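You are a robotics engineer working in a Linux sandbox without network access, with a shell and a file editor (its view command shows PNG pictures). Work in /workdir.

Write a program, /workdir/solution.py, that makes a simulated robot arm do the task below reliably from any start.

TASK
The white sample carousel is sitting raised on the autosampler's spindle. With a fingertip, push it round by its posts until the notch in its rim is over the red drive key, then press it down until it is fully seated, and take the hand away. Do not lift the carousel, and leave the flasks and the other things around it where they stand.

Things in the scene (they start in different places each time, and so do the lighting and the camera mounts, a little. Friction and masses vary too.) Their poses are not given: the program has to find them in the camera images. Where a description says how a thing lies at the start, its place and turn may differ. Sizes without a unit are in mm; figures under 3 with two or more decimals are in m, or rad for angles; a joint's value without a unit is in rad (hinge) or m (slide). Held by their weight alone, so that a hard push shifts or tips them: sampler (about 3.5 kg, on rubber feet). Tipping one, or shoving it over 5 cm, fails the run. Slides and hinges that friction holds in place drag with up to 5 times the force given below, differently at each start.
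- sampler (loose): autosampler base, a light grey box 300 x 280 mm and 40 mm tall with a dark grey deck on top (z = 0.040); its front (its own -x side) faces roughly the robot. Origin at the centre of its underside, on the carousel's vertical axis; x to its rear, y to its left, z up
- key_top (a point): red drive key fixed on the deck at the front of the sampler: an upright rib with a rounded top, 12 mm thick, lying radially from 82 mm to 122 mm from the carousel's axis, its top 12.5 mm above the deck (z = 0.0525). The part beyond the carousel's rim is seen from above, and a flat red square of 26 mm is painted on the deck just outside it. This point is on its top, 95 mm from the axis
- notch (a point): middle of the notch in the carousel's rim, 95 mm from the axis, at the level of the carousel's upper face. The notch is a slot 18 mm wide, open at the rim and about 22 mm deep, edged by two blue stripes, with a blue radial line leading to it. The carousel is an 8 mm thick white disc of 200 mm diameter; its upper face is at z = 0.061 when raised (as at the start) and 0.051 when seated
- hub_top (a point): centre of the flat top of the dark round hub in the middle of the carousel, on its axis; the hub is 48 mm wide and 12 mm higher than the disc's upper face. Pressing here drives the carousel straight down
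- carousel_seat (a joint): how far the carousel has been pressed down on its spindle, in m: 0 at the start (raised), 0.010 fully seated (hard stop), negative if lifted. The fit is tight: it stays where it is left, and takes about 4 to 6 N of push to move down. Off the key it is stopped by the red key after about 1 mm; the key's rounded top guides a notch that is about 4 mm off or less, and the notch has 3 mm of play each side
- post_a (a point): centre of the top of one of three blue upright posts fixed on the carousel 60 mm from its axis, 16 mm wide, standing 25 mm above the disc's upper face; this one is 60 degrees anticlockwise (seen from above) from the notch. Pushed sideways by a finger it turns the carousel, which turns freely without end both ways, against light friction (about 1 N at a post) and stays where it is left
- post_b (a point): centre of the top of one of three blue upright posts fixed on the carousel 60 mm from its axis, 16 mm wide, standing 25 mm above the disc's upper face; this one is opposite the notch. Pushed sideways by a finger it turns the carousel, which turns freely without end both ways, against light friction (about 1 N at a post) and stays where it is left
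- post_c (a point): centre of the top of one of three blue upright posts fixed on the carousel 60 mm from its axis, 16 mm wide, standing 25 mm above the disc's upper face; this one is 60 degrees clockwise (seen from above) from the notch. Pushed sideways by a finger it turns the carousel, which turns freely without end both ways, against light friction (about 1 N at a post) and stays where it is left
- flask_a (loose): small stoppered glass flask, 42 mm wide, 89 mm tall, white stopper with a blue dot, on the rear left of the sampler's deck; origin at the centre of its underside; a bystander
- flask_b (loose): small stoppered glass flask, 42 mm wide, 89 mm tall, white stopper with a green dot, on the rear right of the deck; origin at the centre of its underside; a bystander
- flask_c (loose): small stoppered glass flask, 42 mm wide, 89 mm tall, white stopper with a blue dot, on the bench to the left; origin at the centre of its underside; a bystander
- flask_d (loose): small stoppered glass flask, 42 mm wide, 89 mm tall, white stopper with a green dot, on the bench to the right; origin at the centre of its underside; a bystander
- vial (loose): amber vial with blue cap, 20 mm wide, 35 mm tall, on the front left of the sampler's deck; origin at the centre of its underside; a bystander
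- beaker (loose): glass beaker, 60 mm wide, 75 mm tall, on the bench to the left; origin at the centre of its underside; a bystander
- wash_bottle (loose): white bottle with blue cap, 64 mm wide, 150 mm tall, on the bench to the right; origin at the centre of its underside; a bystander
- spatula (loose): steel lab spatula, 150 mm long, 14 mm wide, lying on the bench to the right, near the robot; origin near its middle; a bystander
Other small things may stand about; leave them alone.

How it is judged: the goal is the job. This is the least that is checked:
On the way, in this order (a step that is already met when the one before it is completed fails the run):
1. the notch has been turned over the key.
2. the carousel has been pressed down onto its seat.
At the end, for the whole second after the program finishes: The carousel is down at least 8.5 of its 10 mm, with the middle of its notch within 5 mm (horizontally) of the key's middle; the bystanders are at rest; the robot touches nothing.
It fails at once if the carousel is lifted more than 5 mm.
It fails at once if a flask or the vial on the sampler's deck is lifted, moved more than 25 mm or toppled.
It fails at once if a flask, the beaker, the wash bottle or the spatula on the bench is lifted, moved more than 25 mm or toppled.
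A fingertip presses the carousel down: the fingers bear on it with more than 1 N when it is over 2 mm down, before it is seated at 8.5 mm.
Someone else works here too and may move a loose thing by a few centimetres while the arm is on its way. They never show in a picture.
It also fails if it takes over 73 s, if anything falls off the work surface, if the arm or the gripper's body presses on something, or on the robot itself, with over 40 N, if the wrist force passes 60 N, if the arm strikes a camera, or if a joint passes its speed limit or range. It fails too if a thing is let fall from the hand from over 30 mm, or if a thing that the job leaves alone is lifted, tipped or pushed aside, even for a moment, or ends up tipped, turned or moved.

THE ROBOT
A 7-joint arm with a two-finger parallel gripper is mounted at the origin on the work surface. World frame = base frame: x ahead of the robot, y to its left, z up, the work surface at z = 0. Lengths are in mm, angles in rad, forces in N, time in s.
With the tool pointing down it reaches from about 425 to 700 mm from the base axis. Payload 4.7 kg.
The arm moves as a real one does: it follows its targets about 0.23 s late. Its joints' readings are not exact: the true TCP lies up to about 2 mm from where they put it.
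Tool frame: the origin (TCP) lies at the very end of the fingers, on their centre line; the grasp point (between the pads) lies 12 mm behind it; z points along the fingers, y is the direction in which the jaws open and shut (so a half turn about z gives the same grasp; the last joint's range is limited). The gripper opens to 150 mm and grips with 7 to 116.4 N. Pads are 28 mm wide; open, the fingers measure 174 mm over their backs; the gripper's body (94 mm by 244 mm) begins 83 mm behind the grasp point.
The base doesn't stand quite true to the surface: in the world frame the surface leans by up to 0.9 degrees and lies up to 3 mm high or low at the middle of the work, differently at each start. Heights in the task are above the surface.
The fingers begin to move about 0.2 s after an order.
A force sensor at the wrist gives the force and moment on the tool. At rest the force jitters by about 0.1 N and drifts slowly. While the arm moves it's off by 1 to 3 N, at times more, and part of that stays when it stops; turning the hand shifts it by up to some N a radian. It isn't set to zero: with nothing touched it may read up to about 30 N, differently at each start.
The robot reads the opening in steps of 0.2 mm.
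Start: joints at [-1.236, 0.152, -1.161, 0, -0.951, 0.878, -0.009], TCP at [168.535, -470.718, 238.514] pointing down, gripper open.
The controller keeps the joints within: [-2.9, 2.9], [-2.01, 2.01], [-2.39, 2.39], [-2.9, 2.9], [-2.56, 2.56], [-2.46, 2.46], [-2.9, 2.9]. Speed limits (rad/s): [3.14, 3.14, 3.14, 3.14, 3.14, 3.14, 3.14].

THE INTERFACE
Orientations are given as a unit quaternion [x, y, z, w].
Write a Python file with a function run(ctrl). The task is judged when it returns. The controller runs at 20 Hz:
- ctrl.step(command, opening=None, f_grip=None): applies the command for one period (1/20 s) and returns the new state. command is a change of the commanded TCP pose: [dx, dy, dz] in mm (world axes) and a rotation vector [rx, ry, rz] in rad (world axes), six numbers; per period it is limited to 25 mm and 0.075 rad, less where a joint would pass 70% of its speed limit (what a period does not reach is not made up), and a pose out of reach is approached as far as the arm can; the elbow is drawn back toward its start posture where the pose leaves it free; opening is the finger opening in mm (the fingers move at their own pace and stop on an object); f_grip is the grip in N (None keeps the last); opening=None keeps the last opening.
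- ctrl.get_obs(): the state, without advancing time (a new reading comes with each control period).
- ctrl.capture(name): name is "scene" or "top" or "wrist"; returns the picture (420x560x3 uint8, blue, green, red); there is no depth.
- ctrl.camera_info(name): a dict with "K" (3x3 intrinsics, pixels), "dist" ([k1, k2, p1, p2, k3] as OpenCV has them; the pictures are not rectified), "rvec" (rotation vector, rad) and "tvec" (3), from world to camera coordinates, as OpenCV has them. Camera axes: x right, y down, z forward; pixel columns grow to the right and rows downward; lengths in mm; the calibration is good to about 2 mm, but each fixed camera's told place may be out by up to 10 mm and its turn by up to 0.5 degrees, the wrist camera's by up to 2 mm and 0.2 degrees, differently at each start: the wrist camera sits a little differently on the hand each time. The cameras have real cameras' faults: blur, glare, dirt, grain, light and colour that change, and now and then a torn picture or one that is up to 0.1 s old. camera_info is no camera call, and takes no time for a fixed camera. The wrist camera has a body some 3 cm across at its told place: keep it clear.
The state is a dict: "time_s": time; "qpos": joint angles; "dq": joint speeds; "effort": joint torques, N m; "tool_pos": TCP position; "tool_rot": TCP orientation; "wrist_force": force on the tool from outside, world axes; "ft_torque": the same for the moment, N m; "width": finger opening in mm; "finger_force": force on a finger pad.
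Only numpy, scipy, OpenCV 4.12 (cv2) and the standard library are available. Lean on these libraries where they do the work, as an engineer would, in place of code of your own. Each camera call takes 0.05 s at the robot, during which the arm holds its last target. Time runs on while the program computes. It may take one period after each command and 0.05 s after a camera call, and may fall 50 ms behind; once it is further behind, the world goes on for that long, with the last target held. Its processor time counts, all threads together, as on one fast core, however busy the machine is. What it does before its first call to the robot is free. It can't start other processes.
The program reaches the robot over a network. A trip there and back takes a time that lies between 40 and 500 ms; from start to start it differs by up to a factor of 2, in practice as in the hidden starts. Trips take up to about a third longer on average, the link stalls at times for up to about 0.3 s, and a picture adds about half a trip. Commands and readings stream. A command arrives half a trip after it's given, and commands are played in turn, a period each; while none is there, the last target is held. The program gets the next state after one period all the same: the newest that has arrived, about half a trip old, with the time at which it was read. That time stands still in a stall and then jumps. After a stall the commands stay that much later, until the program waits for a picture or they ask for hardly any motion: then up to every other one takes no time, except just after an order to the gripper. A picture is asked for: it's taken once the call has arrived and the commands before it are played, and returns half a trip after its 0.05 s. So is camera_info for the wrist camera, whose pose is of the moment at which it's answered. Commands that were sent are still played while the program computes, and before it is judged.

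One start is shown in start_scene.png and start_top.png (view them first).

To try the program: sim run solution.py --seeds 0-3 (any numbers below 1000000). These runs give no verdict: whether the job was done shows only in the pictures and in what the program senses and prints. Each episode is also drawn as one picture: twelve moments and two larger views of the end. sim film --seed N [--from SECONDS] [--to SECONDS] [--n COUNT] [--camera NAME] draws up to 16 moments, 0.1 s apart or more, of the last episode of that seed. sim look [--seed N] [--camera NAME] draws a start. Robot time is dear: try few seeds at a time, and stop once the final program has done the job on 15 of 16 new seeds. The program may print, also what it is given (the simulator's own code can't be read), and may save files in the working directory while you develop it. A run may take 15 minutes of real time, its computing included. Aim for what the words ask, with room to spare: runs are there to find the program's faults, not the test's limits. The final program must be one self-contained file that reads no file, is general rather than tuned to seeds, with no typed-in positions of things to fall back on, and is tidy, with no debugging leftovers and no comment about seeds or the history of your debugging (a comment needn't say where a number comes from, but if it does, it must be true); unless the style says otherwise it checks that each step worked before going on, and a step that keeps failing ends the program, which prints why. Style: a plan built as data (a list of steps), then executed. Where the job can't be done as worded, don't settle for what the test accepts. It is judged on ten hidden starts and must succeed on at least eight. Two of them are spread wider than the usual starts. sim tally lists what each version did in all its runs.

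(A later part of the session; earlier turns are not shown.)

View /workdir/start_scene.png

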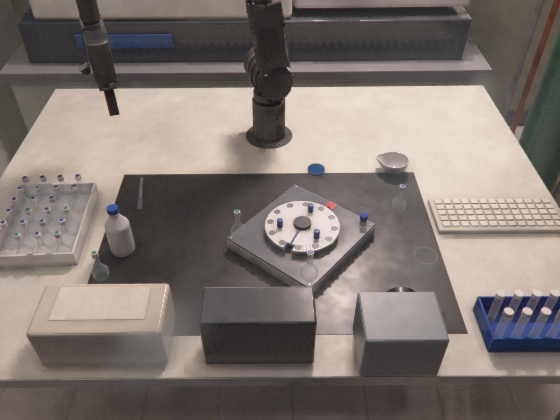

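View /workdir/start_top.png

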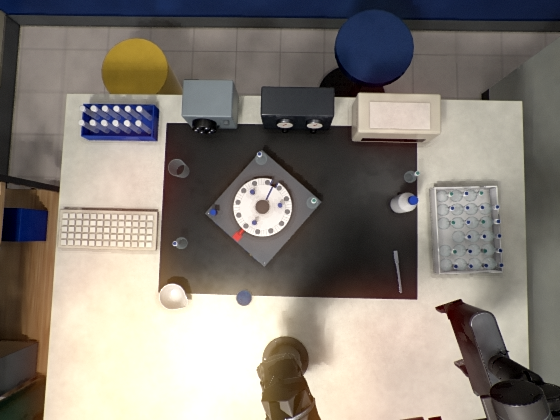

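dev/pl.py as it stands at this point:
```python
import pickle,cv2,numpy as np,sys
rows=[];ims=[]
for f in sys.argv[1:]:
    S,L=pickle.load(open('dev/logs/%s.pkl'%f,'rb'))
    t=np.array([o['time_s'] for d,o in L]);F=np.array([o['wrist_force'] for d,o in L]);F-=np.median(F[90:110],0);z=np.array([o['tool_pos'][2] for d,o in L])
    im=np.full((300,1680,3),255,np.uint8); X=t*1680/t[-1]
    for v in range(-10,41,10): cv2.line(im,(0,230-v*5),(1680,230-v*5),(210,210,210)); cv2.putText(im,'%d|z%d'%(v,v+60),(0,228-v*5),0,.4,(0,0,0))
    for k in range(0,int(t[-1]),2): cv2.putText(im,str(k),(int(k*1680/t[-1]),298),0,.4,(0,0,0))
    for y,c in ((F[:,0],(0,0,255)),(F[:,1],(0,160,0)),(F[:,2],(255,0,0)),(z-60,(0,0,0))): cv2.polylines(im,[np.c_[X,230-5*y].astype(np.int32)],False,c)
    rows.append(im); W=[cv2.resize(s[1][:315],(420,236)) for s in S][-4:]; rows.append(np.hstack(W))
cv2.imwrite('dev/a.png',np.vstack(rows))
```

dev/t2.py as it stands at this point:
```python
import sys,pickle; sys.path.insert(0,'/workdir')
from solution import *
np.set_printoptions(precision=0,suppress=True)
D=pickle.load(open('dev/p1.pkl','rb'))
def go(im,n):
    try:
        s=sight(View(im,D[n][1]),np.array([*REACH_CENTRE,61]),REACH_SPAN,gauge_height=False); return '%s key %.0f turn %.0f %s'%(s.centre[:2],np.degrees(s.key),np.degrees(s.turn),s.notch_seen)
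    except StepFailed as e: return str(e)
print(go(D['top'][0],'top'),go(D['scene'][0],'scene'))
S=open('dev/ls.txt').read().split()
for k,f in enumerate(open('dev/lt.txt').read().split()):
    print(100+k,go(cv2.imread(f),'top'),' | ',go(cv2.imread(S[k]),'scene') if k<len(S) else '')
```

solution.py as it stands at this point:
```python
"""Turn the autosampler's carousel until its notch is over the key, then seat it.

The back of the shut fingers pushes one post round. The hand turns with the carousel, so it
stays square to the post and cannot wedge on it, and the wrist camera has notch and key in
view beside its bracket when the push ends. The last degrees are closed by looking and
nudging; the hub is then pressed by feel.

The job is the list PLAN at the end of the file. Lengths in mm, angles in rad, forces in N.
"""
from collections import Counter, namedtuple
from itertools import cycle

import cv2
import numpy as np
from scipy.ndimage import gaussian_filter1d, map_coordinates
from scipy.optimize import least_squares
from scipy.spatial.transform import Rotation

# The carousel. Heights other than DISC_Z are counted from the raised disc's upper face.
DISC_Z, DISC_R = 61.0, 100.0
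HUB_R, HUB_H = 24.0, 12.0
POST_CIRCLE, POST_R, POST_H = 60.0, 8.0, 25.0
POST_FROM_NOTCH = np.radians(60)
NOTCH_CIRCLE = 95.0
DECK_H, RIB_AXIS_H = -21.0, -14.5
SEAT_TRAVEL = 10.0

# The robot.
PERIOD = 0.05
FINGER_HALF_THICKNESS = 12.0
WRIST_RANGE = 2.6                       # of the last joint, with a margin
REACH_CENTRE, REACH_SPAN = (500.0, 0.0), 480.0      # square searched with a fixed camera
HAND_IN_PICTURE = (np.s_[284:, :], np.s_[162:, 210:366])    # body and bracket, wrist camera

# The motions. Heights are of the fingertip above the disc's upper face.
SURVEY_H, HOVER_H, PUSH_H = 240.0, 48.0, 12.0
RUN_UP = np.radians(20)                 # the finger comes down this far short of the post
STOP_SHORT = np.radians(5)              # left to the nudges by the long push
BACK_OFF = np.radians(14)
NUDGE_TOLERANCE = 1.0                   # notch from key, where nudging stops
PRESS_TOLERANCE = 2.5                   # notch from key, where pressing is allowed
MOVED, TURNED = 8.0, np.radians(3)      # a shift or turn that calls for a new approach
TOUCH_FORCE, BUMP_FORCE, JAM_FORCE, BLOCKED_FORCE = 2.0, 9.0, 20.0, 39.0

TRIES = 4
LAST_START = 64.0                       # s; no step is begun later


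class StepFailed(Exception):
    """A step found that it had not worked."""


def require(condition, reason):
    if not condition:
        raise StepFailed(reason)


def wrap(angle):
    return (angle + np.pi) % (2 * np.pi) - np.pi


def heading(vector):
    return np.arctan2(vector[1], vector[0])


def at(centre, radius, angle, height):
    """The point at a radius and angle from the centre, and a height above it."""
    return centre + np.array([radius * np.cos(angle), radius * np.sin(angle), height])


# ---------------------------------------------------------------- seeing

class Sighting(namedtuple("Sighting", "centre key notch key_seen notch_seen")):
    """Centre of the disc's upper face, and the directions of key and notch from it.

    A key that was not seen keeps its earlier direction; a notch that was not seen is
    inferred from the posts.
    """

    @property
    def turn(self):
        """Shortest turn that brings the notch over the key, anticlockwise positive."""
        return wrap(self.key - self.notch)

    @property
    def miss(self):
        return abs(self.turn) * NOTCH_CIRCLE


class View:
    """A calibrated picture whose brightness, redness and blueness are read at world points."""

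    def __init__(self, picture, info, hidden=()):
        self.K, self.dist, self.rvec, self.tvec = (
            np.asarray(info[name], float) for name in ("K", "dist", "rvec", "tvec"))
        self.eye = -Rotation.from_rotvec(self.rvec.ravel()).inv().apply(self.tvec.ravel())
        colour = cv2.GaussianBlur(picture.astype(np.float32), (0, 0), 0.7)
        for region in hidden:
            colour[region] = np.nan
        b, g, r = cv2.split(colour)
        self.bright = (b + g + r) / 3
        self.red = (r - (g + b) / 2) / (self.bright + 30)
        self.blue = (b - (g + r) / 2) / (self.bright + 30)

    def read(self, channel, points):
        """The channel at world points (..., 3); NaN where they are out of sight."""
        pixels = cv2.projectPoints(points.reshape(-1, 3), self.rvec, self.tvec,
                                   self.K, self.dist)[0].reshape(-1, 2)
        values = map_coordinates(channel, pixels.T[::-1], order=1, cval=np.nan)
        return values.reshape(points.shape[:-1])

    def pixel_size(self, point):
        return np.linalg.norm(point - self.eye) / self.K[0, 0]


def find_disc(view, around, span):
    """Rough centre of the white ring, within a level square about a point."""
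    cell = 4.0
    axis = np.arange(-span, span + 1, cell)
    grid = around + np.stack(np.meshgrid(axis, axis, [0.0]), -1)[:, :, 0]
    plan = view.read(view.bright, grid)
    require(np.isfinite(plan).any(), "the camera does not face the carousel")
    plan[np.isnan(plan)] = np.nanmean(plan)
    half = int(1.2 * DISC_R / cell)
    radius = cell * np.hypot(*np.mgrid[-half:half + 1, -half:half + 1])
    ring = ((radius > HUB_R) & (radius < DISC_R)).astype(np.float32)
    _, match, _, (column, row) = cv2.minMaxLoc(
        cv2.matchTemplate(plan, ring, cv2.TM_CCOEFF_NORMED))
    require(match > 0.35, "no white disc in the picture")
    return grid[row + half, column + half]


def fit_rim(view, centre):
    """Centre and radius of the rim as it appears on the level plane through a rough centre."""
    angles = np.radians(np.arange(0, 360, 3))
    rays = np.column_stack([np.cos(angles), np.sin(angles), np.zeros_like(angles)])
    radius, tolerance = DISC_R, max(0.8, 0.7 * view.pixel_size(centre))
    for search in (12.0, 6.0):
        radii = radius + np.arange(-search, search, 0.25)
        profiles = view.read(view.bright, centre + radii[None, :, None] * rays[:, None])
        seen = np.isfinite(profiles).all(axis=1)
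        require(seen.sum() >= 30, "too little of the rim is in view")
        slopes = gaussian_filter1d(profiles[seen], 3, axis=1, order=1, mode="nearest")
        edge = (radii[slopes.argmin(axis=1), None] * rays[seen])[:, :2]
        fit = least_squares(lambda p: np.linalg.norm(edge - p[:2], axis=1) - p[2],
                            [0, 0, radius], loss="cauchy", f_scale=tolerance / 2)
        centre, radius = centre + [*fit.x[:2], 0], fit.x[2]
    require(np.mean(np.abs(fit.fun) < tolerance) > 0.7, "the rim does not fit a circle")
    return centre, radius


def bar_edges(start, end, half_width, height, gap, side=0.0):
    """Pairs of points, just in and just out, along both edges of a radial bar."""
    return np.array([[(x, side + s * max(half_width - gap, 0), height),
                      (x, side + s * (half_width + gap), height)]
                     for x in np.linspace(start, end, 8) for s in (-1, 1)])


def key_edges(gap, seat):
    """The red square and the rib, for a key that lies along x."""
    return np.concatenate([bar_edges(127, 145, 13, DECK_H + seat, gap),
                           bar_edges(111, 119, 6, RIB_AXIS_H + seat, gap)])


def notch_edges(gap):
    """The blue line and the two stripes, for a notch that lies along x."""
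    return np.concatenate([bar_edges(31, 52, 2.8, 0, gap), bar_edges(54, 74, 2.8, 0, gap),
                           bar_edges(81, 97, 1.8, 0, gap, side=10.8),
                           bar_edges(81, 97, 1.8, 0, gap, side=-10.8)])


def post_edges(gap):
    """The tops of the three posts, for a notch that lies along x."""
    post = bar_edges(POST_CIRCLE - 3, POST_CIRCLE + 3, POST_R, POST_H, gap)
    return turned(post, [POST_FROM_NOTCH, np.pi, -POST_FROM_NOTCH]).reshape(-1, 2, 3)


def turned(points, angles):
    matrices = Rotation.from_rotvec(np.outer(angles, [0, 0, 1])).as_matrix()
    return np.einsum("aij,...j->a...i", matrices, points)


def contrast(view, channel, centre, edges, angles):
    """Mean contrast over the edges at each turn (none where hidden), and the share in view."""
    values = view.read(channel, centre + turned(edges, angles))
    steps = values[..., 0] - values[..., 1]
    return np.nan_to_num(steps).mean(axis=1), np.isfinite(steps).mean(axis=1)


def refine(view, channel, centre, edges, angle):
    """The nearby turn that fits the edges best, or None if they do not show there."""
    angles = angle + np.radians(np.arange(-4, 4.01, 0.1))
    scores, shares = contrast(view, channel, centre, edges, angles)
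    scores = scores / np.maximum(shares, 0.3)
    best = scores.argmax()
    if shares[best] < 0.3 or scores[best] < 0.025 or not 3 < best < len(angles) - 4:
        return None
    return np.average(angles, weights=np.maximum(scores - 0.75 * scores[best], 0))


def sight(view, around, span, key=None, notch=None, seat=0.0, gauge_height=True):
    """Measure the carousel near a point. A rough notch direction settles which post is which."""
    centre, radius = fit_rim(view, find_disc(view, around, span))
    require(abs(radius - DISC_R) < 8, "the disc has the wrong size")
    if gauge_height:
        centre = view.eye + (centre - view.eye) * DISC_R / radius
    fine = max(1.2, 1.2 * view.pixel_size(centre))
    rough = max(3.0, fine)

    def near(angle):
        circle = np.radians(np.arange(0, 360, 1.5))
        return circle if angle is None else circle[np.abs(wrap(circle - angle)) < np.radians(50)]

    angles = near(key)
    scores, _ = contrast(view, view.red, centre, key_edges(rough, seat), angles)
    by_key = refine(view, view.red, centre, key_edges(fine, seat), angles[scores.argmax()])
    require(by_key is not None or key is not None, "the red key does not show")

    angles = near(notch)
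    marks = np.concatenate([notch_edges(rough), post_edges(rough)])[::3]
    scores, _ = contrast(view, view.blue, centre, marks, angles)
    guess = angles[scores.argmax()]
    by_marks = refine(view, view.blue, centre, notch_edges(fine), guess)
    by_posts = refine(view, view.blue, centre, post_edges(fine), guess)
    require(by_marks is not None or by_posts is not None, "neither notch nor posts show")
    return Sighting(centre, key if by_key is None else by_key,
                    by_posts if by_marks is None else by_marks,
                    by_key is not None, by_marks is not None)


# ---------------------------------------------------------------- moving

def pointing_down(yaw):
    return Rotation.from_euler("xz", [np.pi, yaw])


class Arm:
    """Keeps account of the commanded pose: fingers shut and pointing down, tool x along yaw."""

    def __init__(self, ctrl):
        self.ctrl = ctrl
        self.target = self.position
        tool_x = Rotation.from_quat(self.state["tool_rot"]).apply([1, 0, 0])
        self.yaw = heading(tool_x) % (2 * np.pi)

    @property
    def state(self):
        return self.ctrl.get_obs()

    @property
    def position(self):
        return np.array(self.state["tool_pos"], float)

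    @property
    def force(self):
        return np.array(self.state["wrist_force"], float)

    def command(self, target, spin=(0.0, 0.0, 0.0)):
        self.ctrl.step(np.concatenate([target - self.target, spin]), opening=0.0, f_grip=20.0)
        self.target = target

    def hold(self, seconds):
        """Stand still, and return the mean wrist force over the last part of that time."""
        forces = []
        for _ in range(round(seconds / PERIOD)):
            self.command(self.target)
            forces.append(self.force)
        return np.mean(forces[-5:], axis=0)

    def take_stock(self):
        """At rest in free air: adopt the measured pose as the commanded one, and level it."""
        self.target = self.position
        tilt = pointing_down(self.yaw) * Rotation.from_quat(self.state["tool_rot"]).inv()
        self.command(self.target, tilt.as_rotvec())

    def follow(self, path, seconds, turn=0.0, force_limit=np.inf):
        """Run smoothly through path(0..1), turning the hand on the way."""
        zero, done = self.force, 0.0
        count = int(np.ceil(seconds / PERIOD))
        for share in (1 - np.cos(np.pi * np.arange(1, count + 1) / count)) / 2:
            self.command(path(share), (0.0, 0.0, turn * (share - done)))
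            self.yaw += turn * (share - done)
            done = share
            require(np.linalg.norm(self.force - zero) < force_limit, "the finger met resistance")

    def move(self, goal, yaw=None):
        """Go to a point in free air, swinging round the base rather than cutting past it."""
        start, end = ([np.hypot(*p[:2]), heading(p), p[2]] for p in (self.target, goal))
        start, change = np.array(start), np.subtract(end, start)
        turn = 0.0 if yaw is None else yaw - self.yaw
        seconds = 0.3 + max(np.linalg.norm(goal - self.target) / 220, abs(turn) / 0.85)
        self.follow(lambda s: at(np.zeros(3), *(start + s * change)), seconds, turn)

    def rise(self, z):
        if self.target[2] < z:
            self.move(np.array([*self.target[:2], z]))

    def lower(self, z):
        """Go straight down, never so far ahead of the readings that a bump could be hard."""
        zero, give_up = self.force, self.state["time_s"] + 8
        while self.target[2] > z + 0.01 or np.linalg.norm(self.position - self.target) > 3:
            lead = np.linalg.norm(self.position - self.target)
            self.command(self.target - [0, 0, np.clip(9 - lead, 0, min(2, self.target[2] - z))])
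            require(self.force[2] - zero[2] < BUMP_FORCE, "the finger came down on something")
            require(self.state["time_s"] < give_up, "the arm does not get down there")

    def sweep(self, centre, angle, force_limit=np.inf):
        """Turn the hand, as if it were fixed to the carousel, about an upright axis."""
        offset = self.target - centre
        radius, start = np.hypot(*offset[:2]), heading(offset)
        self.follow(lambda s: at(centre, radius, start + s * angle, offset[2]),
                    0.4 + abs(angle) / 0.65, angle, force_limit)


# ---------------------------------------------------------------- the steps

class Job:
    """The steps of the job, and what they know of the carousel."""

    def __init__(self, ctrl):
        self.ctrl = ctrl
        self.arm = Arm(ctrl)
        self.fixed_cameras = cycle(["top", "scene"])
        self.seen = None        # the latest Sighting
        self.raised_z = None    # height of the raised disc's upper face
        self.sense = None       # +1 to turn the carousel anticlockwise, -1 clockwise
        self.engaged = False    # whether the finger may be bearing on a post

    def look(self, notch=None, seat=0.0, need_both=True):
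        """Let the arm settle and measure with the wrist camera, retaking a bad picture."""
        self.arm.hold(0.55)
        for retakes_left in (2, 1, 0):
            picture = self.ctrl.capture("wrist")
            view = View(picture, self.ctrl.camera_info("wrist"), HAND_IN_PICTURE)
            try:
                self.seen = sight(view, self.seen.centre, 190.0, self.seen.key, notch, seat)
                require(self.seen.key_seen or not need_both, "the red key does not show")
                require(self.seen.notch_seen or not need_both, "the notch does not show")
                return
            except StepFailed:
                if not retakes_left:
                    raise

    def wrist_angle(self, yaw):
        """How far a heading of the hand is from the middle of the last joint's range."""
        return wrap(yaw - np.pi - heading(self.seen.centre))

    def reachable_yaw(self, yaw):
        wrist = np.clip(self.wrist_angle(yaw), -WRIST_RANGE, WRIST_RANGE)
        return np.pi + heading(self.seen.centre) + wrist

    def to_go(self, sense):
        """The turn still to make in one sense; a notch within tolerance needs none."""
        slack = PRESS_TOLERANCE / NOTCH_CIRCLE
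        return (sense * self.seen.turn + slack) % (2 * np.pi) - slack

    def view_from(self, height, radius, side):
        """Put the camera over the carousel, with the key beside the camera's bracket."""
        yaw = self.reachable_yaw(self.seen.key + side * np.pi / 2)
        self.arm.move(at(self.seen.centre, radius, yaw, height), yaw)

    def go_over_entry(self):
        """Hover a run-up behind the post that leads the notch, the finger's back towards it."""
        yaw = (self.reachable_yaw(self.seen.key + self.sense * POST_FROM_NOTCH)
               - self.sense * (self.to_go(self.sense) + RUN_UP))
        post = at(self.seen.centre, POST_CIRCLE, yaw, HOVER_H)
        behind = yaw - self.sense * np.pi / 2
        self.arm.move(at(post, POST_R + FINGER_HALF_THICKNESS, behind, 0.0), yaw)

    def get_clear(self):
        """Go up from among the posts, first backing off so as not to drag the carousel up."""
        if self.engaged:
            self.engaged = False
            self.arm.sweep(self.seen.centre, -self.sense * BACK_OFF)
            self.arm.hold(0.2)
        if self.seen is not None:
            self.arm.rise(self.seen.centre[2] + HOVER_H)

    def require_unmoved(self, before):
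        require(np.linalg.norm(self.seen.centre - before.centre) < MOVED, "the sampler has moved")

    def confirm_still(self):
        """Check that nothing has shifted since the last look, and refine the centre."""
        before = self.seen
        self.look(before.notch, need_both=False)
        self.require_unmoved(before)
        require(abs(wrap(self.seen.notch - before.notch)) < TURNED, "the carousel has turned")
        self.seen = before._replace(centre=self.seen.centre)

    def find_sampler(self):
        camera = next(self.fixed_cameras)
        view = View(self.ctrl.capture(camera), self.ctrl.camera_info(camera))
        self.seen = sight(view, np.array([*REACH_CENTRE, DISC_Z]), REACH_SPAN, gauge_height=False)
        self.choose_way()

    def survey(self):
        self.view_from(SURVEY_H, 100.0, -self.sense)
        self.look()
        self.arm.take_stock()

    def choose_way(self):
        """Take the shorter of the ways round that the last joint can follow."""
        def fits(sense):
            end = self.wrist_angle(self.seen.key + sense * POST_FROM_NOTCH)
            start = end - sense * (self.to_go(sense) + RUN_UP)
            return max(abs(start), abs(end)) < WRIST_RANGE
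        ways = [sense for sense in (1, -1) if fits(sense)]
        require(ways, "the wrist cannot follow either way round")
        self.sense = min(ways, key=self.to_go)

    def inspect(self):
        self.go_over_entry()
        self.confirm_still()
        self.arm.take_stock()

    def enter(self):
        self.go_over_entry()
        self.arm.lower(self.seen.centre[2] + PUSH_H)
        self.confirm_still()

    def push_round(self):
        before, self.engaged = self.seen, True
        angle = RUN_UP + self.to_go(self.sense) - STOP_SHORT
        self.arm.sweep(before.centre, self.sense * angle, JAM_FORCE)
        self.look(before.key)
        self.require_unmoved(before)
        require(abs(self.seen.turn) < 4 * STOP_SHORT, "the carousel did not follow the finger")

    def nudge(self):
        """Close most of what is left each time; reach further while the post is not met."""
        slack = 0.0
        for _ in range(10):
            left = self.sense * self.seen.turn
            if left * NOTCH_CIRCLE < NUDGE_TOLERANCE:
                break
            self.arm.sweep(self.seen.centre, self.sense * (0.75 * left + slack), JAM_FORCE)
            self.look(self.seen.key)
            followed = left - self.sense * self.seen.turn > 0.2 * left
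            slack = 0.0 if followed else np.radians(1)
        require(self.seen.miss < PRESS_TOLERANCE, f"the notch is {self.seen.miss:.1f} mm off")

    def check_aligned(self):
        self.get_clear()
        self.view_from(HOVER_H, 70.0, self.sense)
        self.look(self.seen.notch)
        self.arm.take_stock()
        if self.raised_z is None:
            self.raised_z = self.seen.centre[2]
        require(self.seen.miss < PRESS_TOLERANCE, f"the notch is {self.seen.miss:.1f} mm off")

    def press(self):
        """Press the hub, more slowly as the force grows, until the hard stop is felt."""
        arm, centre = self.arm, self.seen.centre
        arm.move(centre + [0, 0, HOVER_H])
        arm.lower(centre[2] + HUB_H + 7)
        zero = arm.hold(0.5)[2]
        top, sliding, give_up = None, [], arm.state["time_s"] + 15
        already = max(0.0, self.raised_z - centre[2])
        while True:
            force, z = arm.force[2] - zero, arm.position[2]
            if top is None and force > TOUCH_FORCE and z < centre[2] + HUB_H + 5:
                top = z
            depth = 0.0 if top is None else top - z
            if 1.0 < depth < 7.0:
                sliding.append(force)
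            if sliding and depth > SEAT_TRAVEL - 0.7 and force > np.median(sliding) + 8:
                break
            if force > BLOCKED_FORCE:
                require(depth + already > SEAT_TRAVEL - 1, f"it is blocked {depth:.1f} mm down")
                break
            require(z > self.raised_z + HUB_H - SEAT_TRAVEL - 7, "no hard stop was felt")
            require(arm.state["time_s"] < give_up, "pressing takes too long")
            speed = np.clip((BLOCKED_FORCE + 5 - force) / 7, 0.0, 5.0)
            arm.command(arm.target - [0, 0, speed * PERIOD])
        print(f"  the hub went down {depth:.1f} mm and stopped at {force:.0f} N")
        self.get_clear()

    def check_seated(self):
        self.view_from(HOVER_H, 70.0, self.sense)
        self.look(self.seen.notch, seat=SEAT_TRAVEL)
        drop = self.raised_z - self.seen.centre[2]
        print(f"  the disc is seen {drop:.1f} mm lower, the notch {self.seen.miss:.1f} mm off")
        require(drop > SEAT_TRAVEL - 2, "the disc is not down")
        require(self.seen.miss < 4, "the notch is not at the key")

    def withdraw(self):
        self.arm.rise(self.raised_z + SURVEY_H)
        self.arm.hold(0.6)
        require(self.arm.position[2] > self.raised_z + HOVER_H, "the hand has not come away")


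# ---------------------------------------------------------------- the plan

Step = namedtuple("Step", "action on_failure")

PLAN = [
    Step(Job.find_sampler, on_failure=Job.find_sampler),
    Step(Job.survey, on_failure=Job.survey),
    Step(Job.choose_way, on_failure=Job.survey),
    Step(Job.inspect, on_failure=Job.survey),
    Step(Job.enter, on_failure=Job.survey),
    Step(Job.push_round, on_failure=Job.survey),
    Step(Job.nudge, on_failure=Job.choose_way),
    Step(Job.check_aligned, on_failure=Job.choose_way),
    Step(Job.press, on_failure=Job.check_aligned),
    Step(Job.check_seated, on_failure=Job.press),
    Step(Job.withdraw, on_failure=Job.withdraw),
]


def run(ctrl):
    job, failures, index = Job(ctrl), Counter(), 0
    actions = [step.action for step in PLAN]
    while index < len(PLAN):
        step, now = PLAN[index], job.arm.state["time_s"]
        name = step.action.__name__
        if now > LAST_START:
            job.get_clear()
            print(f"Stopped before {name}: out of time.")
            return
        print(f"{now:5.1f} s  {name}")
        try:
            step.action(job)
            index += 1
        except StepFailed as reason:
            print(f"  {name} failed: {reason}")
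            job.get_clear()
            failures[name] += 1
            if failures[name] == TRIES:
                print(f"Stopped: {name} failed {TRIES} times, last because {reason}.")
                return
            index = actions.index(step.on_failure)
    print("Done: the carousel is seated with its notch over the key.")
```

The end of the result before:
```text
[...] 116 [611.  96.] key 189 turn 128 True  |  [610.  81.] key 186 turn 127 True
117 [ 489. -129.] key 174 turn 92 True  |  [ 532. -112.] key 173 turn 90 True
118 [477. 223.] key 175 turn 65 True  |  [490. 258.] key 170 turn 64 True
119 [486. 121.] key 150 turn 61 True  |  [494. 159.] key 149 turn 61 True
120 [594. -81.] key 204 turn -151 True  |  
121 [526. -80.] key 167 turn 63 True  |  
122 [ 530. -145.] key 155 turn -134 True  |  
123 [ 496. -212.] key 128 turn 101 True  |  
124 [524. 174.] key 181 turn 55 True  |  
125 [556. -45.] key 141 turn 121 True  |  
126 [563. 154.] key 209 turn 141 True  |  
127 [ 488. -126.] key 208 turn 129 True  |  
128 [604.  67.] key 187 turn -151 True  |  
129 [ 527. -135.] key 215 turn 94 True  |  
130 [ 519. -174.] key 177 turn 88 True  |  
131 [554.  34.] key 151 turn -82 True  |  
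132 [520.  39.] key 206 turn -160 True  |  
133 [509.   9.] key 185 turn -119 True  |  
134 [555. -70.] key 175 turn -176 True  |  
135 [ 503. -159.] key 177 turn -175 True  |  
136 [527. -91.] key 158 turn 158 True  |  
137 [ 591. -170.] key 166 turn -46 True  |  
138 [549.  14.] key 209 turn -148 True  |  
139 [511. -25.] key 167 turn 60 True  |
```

```bash
cd /workdir; cat > dev/f1.txt <<'E'

# fault injection: stale estimates, as if the sampler had been moved
_s2=sight; N=[0]
def sight(*a,**k):
    r=_s2(*a,**k); N[0]+=1
    if N[0]==1: r=r._replace(centre=r.centre+[35,30,0],key=r.key+.2,notch=r.notch+.2)
    if N[0]==2: r=r._replace(centre=r.centre+[-20,25,0])
    return r
E
cat > dev/f2.txt <<'E'

# fault injection: the key is misread by 5 degrees until the first press
_s2=sight; P=[False]
def sight(*a,**k):
    r=_s2(*a,**k)
    return r if P[0] or not r.key_seen else r._replace(key=r.key+np.radians(5))
_p=Job.press
def press(self):
    P[0]=True; _p(self)
PLAN=[Step(*[press if f is _p else f for f in s]) for s in PLAN]
E
cat solution.py dev/wrap.txt dev/f1.txt > dev/w1.py; cat solution.py dev/wrap.txt dev/f2.txt > dev/w2.py; sim run dev/w1.py --seeds 112; sim run dev/w2.py --seeds 118
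```

```text
seed 112: ran (36.2 s, 0.12 s of it while the program computed)
  peaks (forces smoothed over 0.04 s; joint_speed as a share of its limit): {'wrist_N': 25.05, 'joint_speed': 0.38}
  printed:
      0.0 s  find_sampler
         c [608.  215.6  61. ] key 177.26 notch 247.16 turn -69.90 True True
      0.2 s  survey
         c [606.3 203.   58.1] key 176.80 notch 246.59 turn -69.79 True True
      5.0 s  choose_way
      5.0 s  inspect
         c [606.2 203.4  58.1] key 176.80 notch 246.67 turn -69.86 False True
      inspect failed: the sampler has moved
      7.6 s  survey
         c [607.  204.2  59.4] key 176.89 notch 246.47 turn -69.58 True True
     10.0 s  choose_way
     10.0 s  inspect
         c [607.1 203.6  58.1] key 177.02 notch 247.20 turn -70.18 True False
     12.3 s  enter
         c [607.  203.4  58. ] key 176.89 notch 247.28 turn -70.39 False False
     15.2 s  push_round
         c [605.7 203.8  59. ] key 176.92 notch 184.57 turn -7.64 True True
     18.6 s  nudge
         c [605.2 203.5  58.6] key 176.97 notch 177.12 turn -0.16 True True
     20.0 s  check_aligned
         c [605.  204.2  58.5] key 176.94 notch 177.28 turn -0.34 True True
     23.5 s  press
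      the hub went down 10.3 mm and stopped at 18 N
     31.6 s  check_seated
         c [606.5 198.7  48.8] key 176.34 notch 176.90 turn -0.56 True True
      the disc is seen 9.7 mm lower, the notch 0.9 mm off
     33.0 s  withdraw
    Done: the carousel is seated with its notch over the key.
    /workdir/dev/logs/7614.pkl
seed 112 drawn, picture: /workdir/pics/film_13_112.png
1 run
seed 118: ran (32.34 s, 0.14 s of it while the program computed)
  peaks (forces smoothed over 0.04 s; joint_speed as a share of its limit): {'wrist_N': 26.86, 'joint_speed': 0.34}
  printed:
      0.0 s  find_sampler
         c [460.2 235.4  61. ] key 174.27 notch 109.62 turn 64.65 True True
      0.3 s  survey
         c [461.3 232.3  61.8] key 173.97 notch 110.02 turn 63.95 True True
      5.3 s  choose_way
      5.3 s  inspect
         sight fail the rim does not fit a circle
         c [461.3 232.4  60.9] key 178.97 notch 109.64 turn 69.33 False False
      8.1 s  enter
         sight fail no white disc in the picture
         sight fail no white disc in the picture
         c [461.5 232.4  60.9] key 178.97 notch 109.52 turn 69.46 False False
     11.5 s  push_round
         c [461.  232.3  60.9] key 173.97 notch 172.53 turn 1.44 True True
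     14.9 s  nudge
         c [461.  232.4  60.5] key 173.97 notch 178.69 turn -4.72 True True
     16.3 s  check_aligned
         c [461.  231.8  60.6] key 173.89 notch 178.65 turn -4.76 True True
     19.8 s  press
      the hub went down 10.3 mm and stopped at 17 N
     27.7 s  check_seated
         c [459.6 233.9  50.7] key 174.24 notch 176.27 turn -2.03 True True
      the disc is seen 9.9 mm lower, the notch 3.4 mm off
     29.2 s  withdraw
    Done: the carousel is seated with its notch over the key.
    /workdir/dev/logs/46424.pkl
seed 118 drawn, picture: /workdir/pics/film_14_118.png
1 run
```

```bash
cd /workdir; python3 dev/pl.py 7614 46424; python3 - <<'E'
import pickle,cv2,numpy as np
from scipy.spatial.transform import Rotation as R
np.set_printoptions(precision=1,suppress=True,linewidth=200)
a,l=pickle.load(open('dev/logs/7614.pkl','rb')); b,_=pickle.load(open('dev/logs/46424.pkl','rb'))
cv2.imwrite('dev/b.png',np.vstack([np.hstack([s[1] for s in b[2:5]]),np.hstack([s[1] for s in b[5:8]]),np.hstack([s[1] for s in a[-3:]])]))
for s in a[-2:]: print(s[3]['time_s'],s[3]['tool_pos'],-R.from_rotvec(s[2]['rvec']).inv().apply(s[2]['tvec']))
for d,o in l[::2]:
    if 27<o['time_s']<33.5: print(round(o['time_s'],2),d[:3],o['tool_pos'],o['wrist_force'])
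E
```

View /workdir/dev/b.png

View /workdir/dev/a.png

```text
23.4417 [607.3 273.2 106.3] [605.  196.5 308.4]
33.0333 [610.4 271.3 106.4] [607.6 195.2 308.6]
27.04 [ 0.   0.  -0.2] [605.3 204.1  74.4] [ 18.6  -4.  -10.1]
27.14 [ 0.   0.  -0.2] [605.2 204.1  73.9] [ 18.7  -4.2 -10.2]
27.24 [ 0.   0.  -0.2] [605.3 204.1  73.4] [ 18.4  -4.3 -10. ]
27.34 [ 0.   0.  -0.2] [605.2 204.1  72.9] [ 18.2  -4.1 -10. ]
27.43 [ 0.   0.  -0.2] [605.2 204.1  72.4] [ 18.4  -4.1 -10.2]
27.53 [ 0.   0.  -0.2] [605.2 204.1  72. ] [ 18.2  -4.3 -10. ]
27.63 [ 0.   0.  -0.2] [605.2 204.1  71.5] [ 18.4  -4.3 -10. ]
27.74 [ 0.   0.  -0.2] [605.2 204.1  70.9] [ 18.2  -3.9 -10.2]
27.84 [ 0.   0.  -0.2] [605.2 204.1  70.4] [ 18.3  -4.1 -10.1]
27.93 [ 0.   0.  -0.2] [605.2 204.1  70.2] [18.1 -4.2 -9. ]
28.04 [ 0.   0.  -0.2] [605.2 204.1  70.1] [18.1 -4.3 -6.5]
28.14 [ 0.   0.  -0.2] [605.3 204.1  70.1] [18.1 -4.3 -5.4]
28.24 [ 0.   0.  -0.2] [605.3 204.1  70.1] [18.2 -4.4 -4. ]
28.33 [ 0.   0.  -0.2] [605.2 204.1  70. ] [18.  -4.2 -2.8]
28.44 [ 0.   0.  -0.2] [605.2 204.   70. ] [18.1 -4.3 -1.4]
28.54 [ 0.   0.  -0.2] [605.3 204.1  69.9] [18.1 -4.3 -1.2]
28.64 [ 0.   0.  -0.2] [605.3 204.1  69.2] [18.3 -4.3 -1.2]
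28.74 [ 0.   0.  -0.2] [605.2 204.1  68.6] [18.  -4.4 -1.2]
28.84 [ 0.   0.  -0.2] [605.3 204.1  68.1] [18.1 -4.4 -1.1]
28.94 [ 0.   0.  -0.2] [605.3 204.1  67.6] [18.3 -4.2 -1.1]
29.04 [ 0.   0.  -0.2] [605.3 204.1  67.1] [18.2 -4.7 -1.3]
29.14 [ 0.   0.  -0.2] [605.3 204.   66.5] [18.5 -4.4 -1.4]
29.23 [ 0.   0.  -0.2] [605.3 204.1  66.1] [18.4 -4.3 -1.3]
29.34 [ 0.   0.  -0.2] [605.3 204.1  65.5] [18.4 -4.4 -1.2]
29.42 [ 0.   0.  -0.2] [605.3 204.1  65.2] [18.3 -4.5 -1.4]
29.42 [ 0.   0.  -0.2] [605.3 204.1  65.2] [18.3 -4.5 -1.4]
29.42 [ 0.   0.  -0.2] [605.3 204.1  65.2] [18.3 -4.5 -1.4]
29.74 [ 0.   0.  -0.2] [605.3 204.   63.8] [18.5 -4.4 -1.4]
29.84 [ 0.   0.  -0.2] [605.3 204.1  63.6] [18.5 -4.5 -1.5]
29.94 [ 0.   0.  -0.2] [605.3 204.1  63.2] [18.5 -4.5 -1.2]
30.04 [ 0.   0.  -0.2] [605.3 204.   62.8] [18.4 -4.6 -1.4]
30.14 [ 0.   0.  -0.2] [605.3 204.   62.3] [18.6 -4.4 -1.4]
30.23 [ 0.   0.  -0.2] [605.3 204.   61.9] [18.4 -4.6 -1.4]
30.34 [ 0.   0.  -0.2] [605.3 204.   61.4] [18.5 -4.4 -1.4]
30.44 [ 0.   0.  -0.2] [605.3 204.   60.8] [18.6 -4.5 -1.3]
30.54 [ 0.   0.  -0.2] [605.3 204.   60.3] [18.6 -4.8 -1.1]
30.64 [ 0.   0.  -0.2] [605.3 204.   60. ] [18.3 -4.8 -0.7]
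30.74 [ 0.   0.  -0.2] [605.3 204.   59.9] [18.4 -4.8  1.3]
30.84 [ 0.   0.  -0.2] [605.3 204.   59.9] [18.2 -4.8  2.9]
30.94 [ 0.   0.  -0.2] [605.4 204.   59.9] [17.7 -5.   4.8]
31.03 [ 0.   0.  -0.2] [605.4 204.   59.9] [17.4 -5.   6.4]
31.14 [0.  0.  1.1] [605.4 204.   59.8] [17.1 -5.4  8.3]
31.24 [0. 0. 5.] [605.4 204.   59.7] [16.5 -5.4  9.8]
31.34 [0.  0.  7.3] [605.5 204.   59.7] [16.  -5.6 11.4]
31.44 [0.  0.  7.3] [605.5 204.   59.7] [16.  -5.4 12.5]
31.54 [0. 0. 5.] [605.5 204.   59.8] [16.1 -5.7 12.4]
31.64 [0.  0.  1.1] [605.3 204.   59.9] [18.6 -4.9  3.5]
31.74 [0.3 2.9 0. ] [604.3 203.8  61.2] [ 20.   -3.7 -12.2]
31.83 [0.6 6.2 0. ] [600.6 202.6  70.8] [ 17.7  -4.5 -10.4]
31.93 [0.5 8.1 0. ] [602.3 203.1  86.6] [18.9 -4.5 -8.8]
32.04 [0.3 8.2 0. ] [606.  204.5  97.6] [18.8 -4.2 -9.4]
32.14 [0.1 6.4 0. ] [606.2 207.3 102.5] [ 18.8  -4.8 -10.6]
32.24 [0. 3. 0.] [605.7 214.6 108.6] [18.7 -5.2 -8.2]
32.34 [0. 0. 0.] [605.3 226.3 108.6] [18.4 -5.  -9.6]
32.44 [0. 0. 0.] [606.6 240.9 107.5] [18.5 -3.9 -9.5]
32.54 [0. 0. 0.] [607.9 255.  106.9] [ 18.3  -4.4 -10.4]
32.64 [0. 0. 0.] [609.1 267.  106.4] [ 18.1  -3.9 -10.7]
32.74 [0. 0. 0.] [608.1 275.9 106.4] [18.7 -4.5 -9.7]
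32.84 [0. 0. 0.] [607.1 278.4 106.3] [ 18.2  -3.6 -10. ]
33.12 [0.  0.  2.4] [610.1 272.  106.4] [ 16.6   0.7 -10. ]
33.23 [0.  0.  5.6] [609.4 273.2 106.5] [ 17.4  -1.9 -10.2]
33.33 [0.  0.  8.3] [609.4 273.  108.4] [ 18.3  -4.7 -11. ]
33.43 [ 0.   0.  10.4] [610.3 272.3 113.8] [ 17.8  -3.7 -11.6]
```

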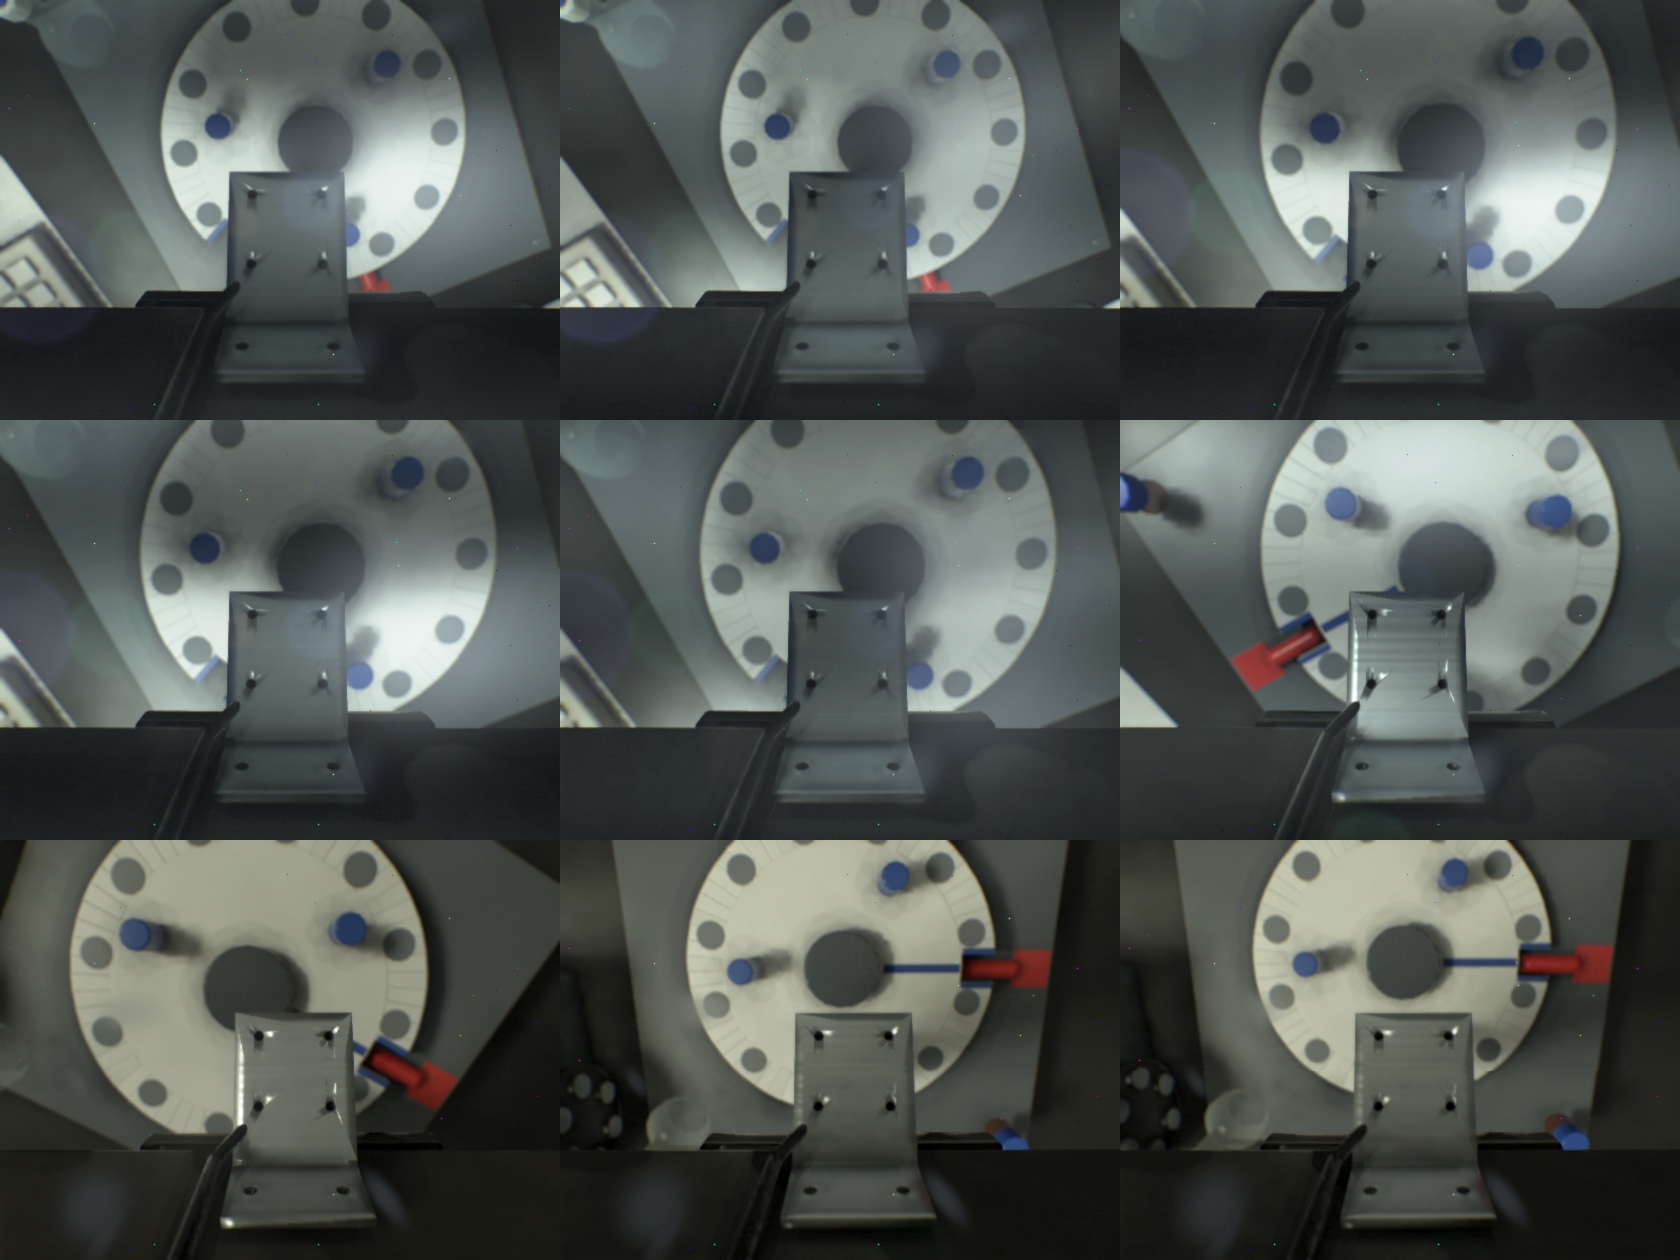

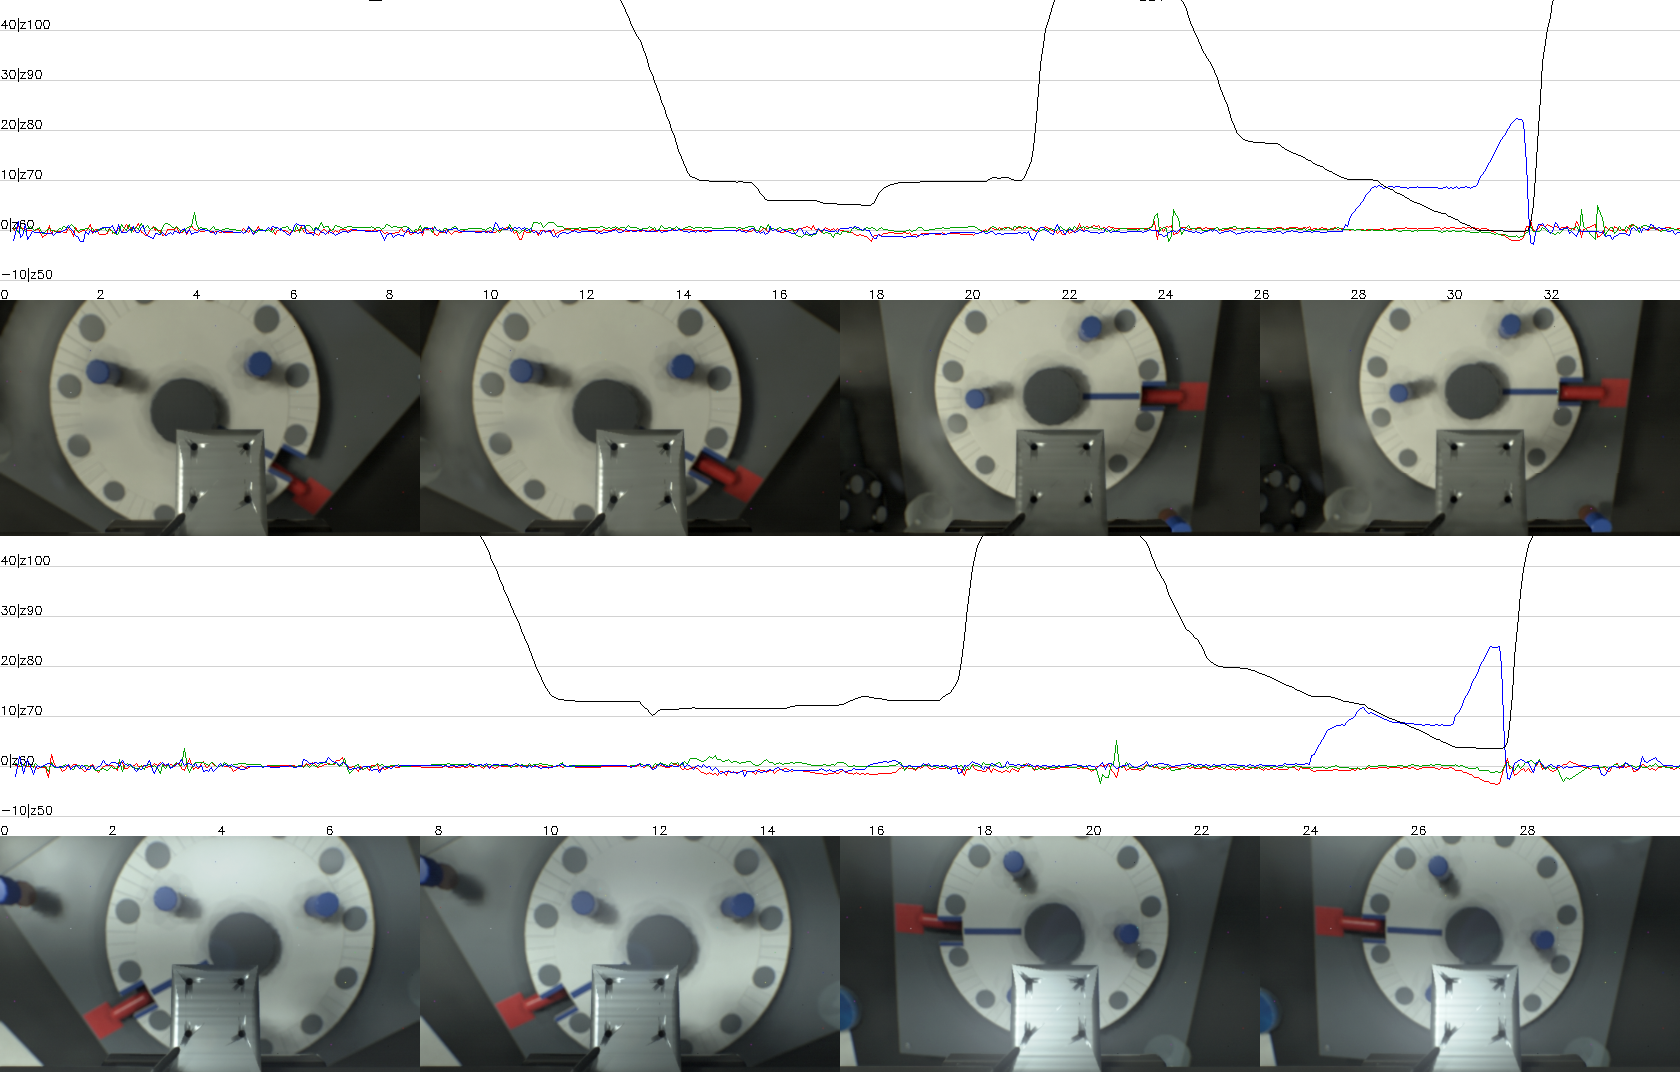

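```bash
cd /workdir; python3 - <<'E'
s=open('solution.py').read()
def rep(a,b):
    global s
    assert s.count(a)==1,a
    s=s.replace(a,b)
def between(a,b,new):
    global s
    i=s.index(a); j=s.index(b,i); s=s[:i]+new+s[j:]
between('def find_disc','def fit_rim','''def find_disc(view, around, span):
    """Rough centre of the disc, within a level square about a point.

    Goes by the direction of the edges at rim and hub, which shadow and glare leave alone.
    """
    cell = 4.0
    axis = np.arange(-span, span + 1, cell)
    grid = around + np.stack(np.meshgrid(axis, axis, [0.0]), -1)[:, :, 0]
    plan = gaussian_filter(np.log(view.read(view.bright, grid) + 10), 0.7, radius=1)
    slope = np.nan_to_num(np.dstack(np.gradient(plan)))
    slope /= np.linalg.norm(slope, axis=2, keepdims=True) + 0.05
    half = int(1.1 * DISC_R / cell)
    offset = cell * np.dstack(np.mgrid[-half:half + 1, -half:half + 1])
    radius = np.linalg.norm(offset, axis=2, keepdims=True)
    on_rim, on_hub = np.abs(radius - DISC_R) < 5, np.abs(radius - HUB_R) < 5
    template = offset / np.maximum(radius, cell) * (1.0 * on_hub - on_rim)
    votes = cv2.matchTemplate(np.float32(slope), np.float32(template), cv2.TM_CCORR)
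    _, most, _, (column, row) = cv2.minMaxLoc(votes)
    require(most > 0.1 * (on_rim.sum() + on_hub.sum()), "no disc in the picture")
    return grid[row + half, column + half]


''')
rep('import gaussian_filter1d,','import gaussian_filter, gaussian_filter1d,')
rep('0.3 + max(np.linalg.norm(goal - self.target) / 220, abs(turn) / 0.85)','max(0.3 + np.sqrt(np.linalg.norm(goal - self.target) / 60), 0.4 + abs(turn) / 0.85)')
rep('240.0, 48.0, 12.0','240.0, 48.0, 14.0')
rep('''    def take_stock(''','''    def settle(self):
        """Stand still until the readings do too, or for two and a half seconds."""
        self.hold(0.4)
        track = []
        for _ in range(round(2.1 / PERIOD)):
            self.command(self.target)
            if not track or self.state["time_s"] > track[-1][0]:
                track.append([self.state["time_s"], *self.position])
            if len(track) >= 5 and np.ptp(track[-5:], axis=0)[1:].max() < 0.4:
                return

    def take_stock(''')
rep('self.arm.hold(0.55)','self.arm.settle()')
rep('''        arm.move(centre + [0, 0, HOVER_H])
''','''        arm.move(centre + [0, 0, HOVER_H])
        arm.settle()
''')
rep('''        self.arm.hold(0.6)
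''','''        self.arm.settle()
''')
open('solution.py','w').write(s)
E
awk 'length>100' solution.py
cat > dev/t3.py <<'E'
import sys,pickle,glob; sys.path.insert(0,'/workdir')
from solution import *
import solution
np.set_printoptions(precision=1,suppress=True)
rng=np.random.default_rng(0)
mm=cv2.minMaxLoc; last=[0]
def spy(v):
    r=mm(v); last[0]=r[1]; return r
cv2.minMaxLoc=spy
for f in sorted(glob.glob('dev/logs/*.pkl')):
    S,_=pickle.load(open(f,'rb')); t=sight(View(*S[0][1:3]),np.array([*REACH_CENTRE,61]),REACH_SPAN,gauge_height=False); out=['%d'%last[0]]
    for n,im,i,o in S[1:]:
        try:
            r=sight(View(im,i,HAND_IN_PICTURE),t.centre+[*rng.uniform(-40,40,2),0],190,t.key); out.append('%d(%.0f)'%(last[0],np.linalg.norm((r.centre-t.centre)[:2])))
        except StepFailed as e: out.append('%d %s'%(last[0],e))
    print(f[9:],*out)
E
python3 dev/t3.py; python3 dev/t2.py | cut -c1-90
```

```text
        seconds = max(0.3 + np.sqrt(np.linalg.norm(goal - self.target) / 60), 0.4 + abs(turn) / 0.85)
16331.pkl 396 272(8) 223(6) 169(3) 170(4) 202(4) 170(5)
16751.pkl 396 261(3) 208(2) 169(1) 182(1) 185(2) 137(1)
20102.pkl 376 273(14) 211(14) 172(12) 173(12) 203(11) 164(12)
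2277.pkl 375 276(7) 224(6) 169(7) 172(7) 214(6) 163(6) 165(6) 167(6) 167(6) 165(6) 170(6) 162(6) 209(7) 186(7)
22803.pkl 311 295(10) 211(10) 172(8) 170(9) 196(10) 119(10)
27818.pkl 378 288(17) 201(15) 168(13) 175(13) 197(15) 161(14)
46424.pkl 333 272(3) 195(4) 196(3) 160(3) 167(3) 170(3) 172(3) 159(3) 192(4) 151(2)
7614.pkl 392 298(13) 202(12) 282(11) 220(12) 193(12) 163(12) 170(12) 184(12) 114(17)
8011.pkl 390 261(8) 225(8) 164(10) 166(10) 197(9) 157(10)
9075.pkl 388 237(11) 212(10) 161(12) 160(12) 196(11) 156(11)
[542.  73.] key 213 turn -57 True [560.  60.] key 212 turn -57 True
100 [556. 139.] key 173 turn -66 True  |  [592. 110.] key 172 turn -66 True
101 [ 580. -111.] key 157 turn 175 True  |  [593. -84.] key 157 turn 176 True
102 [609.  30.] key 182 turn 96 True  |  [628.   5.] key 182 turn 95 True
103 [574. -29.] key 194 turn -80 True  |  [580. -48.] key 193 turn -80 True
104 [515. 168.] key 168 turn 169 True  |  [493. 157.] key 168 turn 170 True
105 [571. 214.] key 202 turn -136 True  |  [597. 231.] key 201 turn -137 True
106 [564. -76.] key 171 turn 78 True  |  the rim does not fit a circle
107 [543.   4.] key 183 turn 47 True  |  the rim does not fit a circle
108 [558. -59.] key 181 turn 64 True  |  [595. -32.] key 180 turn 62 True
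109 [530. 201.] key 170 turn -67 True  |  [532. 199.] key 169 turn -67 True
110 [559. 103.] key 198 turn -138 True  |  [588. 123.] key 199 turn -138 True
111 [500. -58.] key 177 turn -78 True  |  [519. -47.] key 174 turn -77 True
112 [630. 216.] key 175 turn -70 True  |  the rim does not fit a circle
113 [ 498. -170.] key 169 turn 95 True  |  [ 538. -139.] key 167 turn 95 True
114 [532. -40.] key 191 turn -52 True  |  the rim does not fit a circle
115 [542. -21.] key 197 turn -120 True  |  [561. -21.] key 196 turn -119 True
116 [611.  96.] key 189 turn 128 True  |  [610.  81.] key 186 turn 127 True
117 [ 489. -129.] key 174 turn 92 True  |  [ 532. -112.] key 173 turn 90 True
118 [477. 223.] key 175 turn 65 True  |  [490. 258.] key 170 turn 64 True
119 [486. 121.] key 150 turn 61 True  |  [494. 159.] key 149 turn 61 True
120 [594. -81.] key 204 turn -151 True  |  
121 [526. -80.] key 167 turn 63 True  |  
122 [ 530. -145.] key 155 turn -134 True  |  
123 [ 496. -212.] key 128 turn 101 True  |  
124 [524. 174.] key 181 turn 55 True  |  
125 [556. -45.] key 141 turn 121 True  |  
126 [563. 154.] key 209 turn 141 True  |  
127 [ 488. -126.] key 208 turn 129 True  |  
128 [604.  67.] key 187 turn -151 True  |  
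129 [ 527. -135.] key 215 turn 94 True  |  
130 [ 519. -174.] key 177 turn 88 True  |  
131 [554.  34.] key 151 turn -82 True  |  
132 [520.  39.] key 206 turn -160 True  |  
133 [509.   9.] key 185 turn -119 True  |  
134 [555. -70.] key 175 turn -176 True  |  
135 [ 503. -159.] key 177 turn -175 True  |  
136 [527. -91.] key 158 turn 158 True  |  
137 [ 591. -170.] key 166 turn -46 True  |  
138 [549.  14.] key 209 turn -148 True  |  
139 [511. -25.] key 167 turn 60 True  |
```

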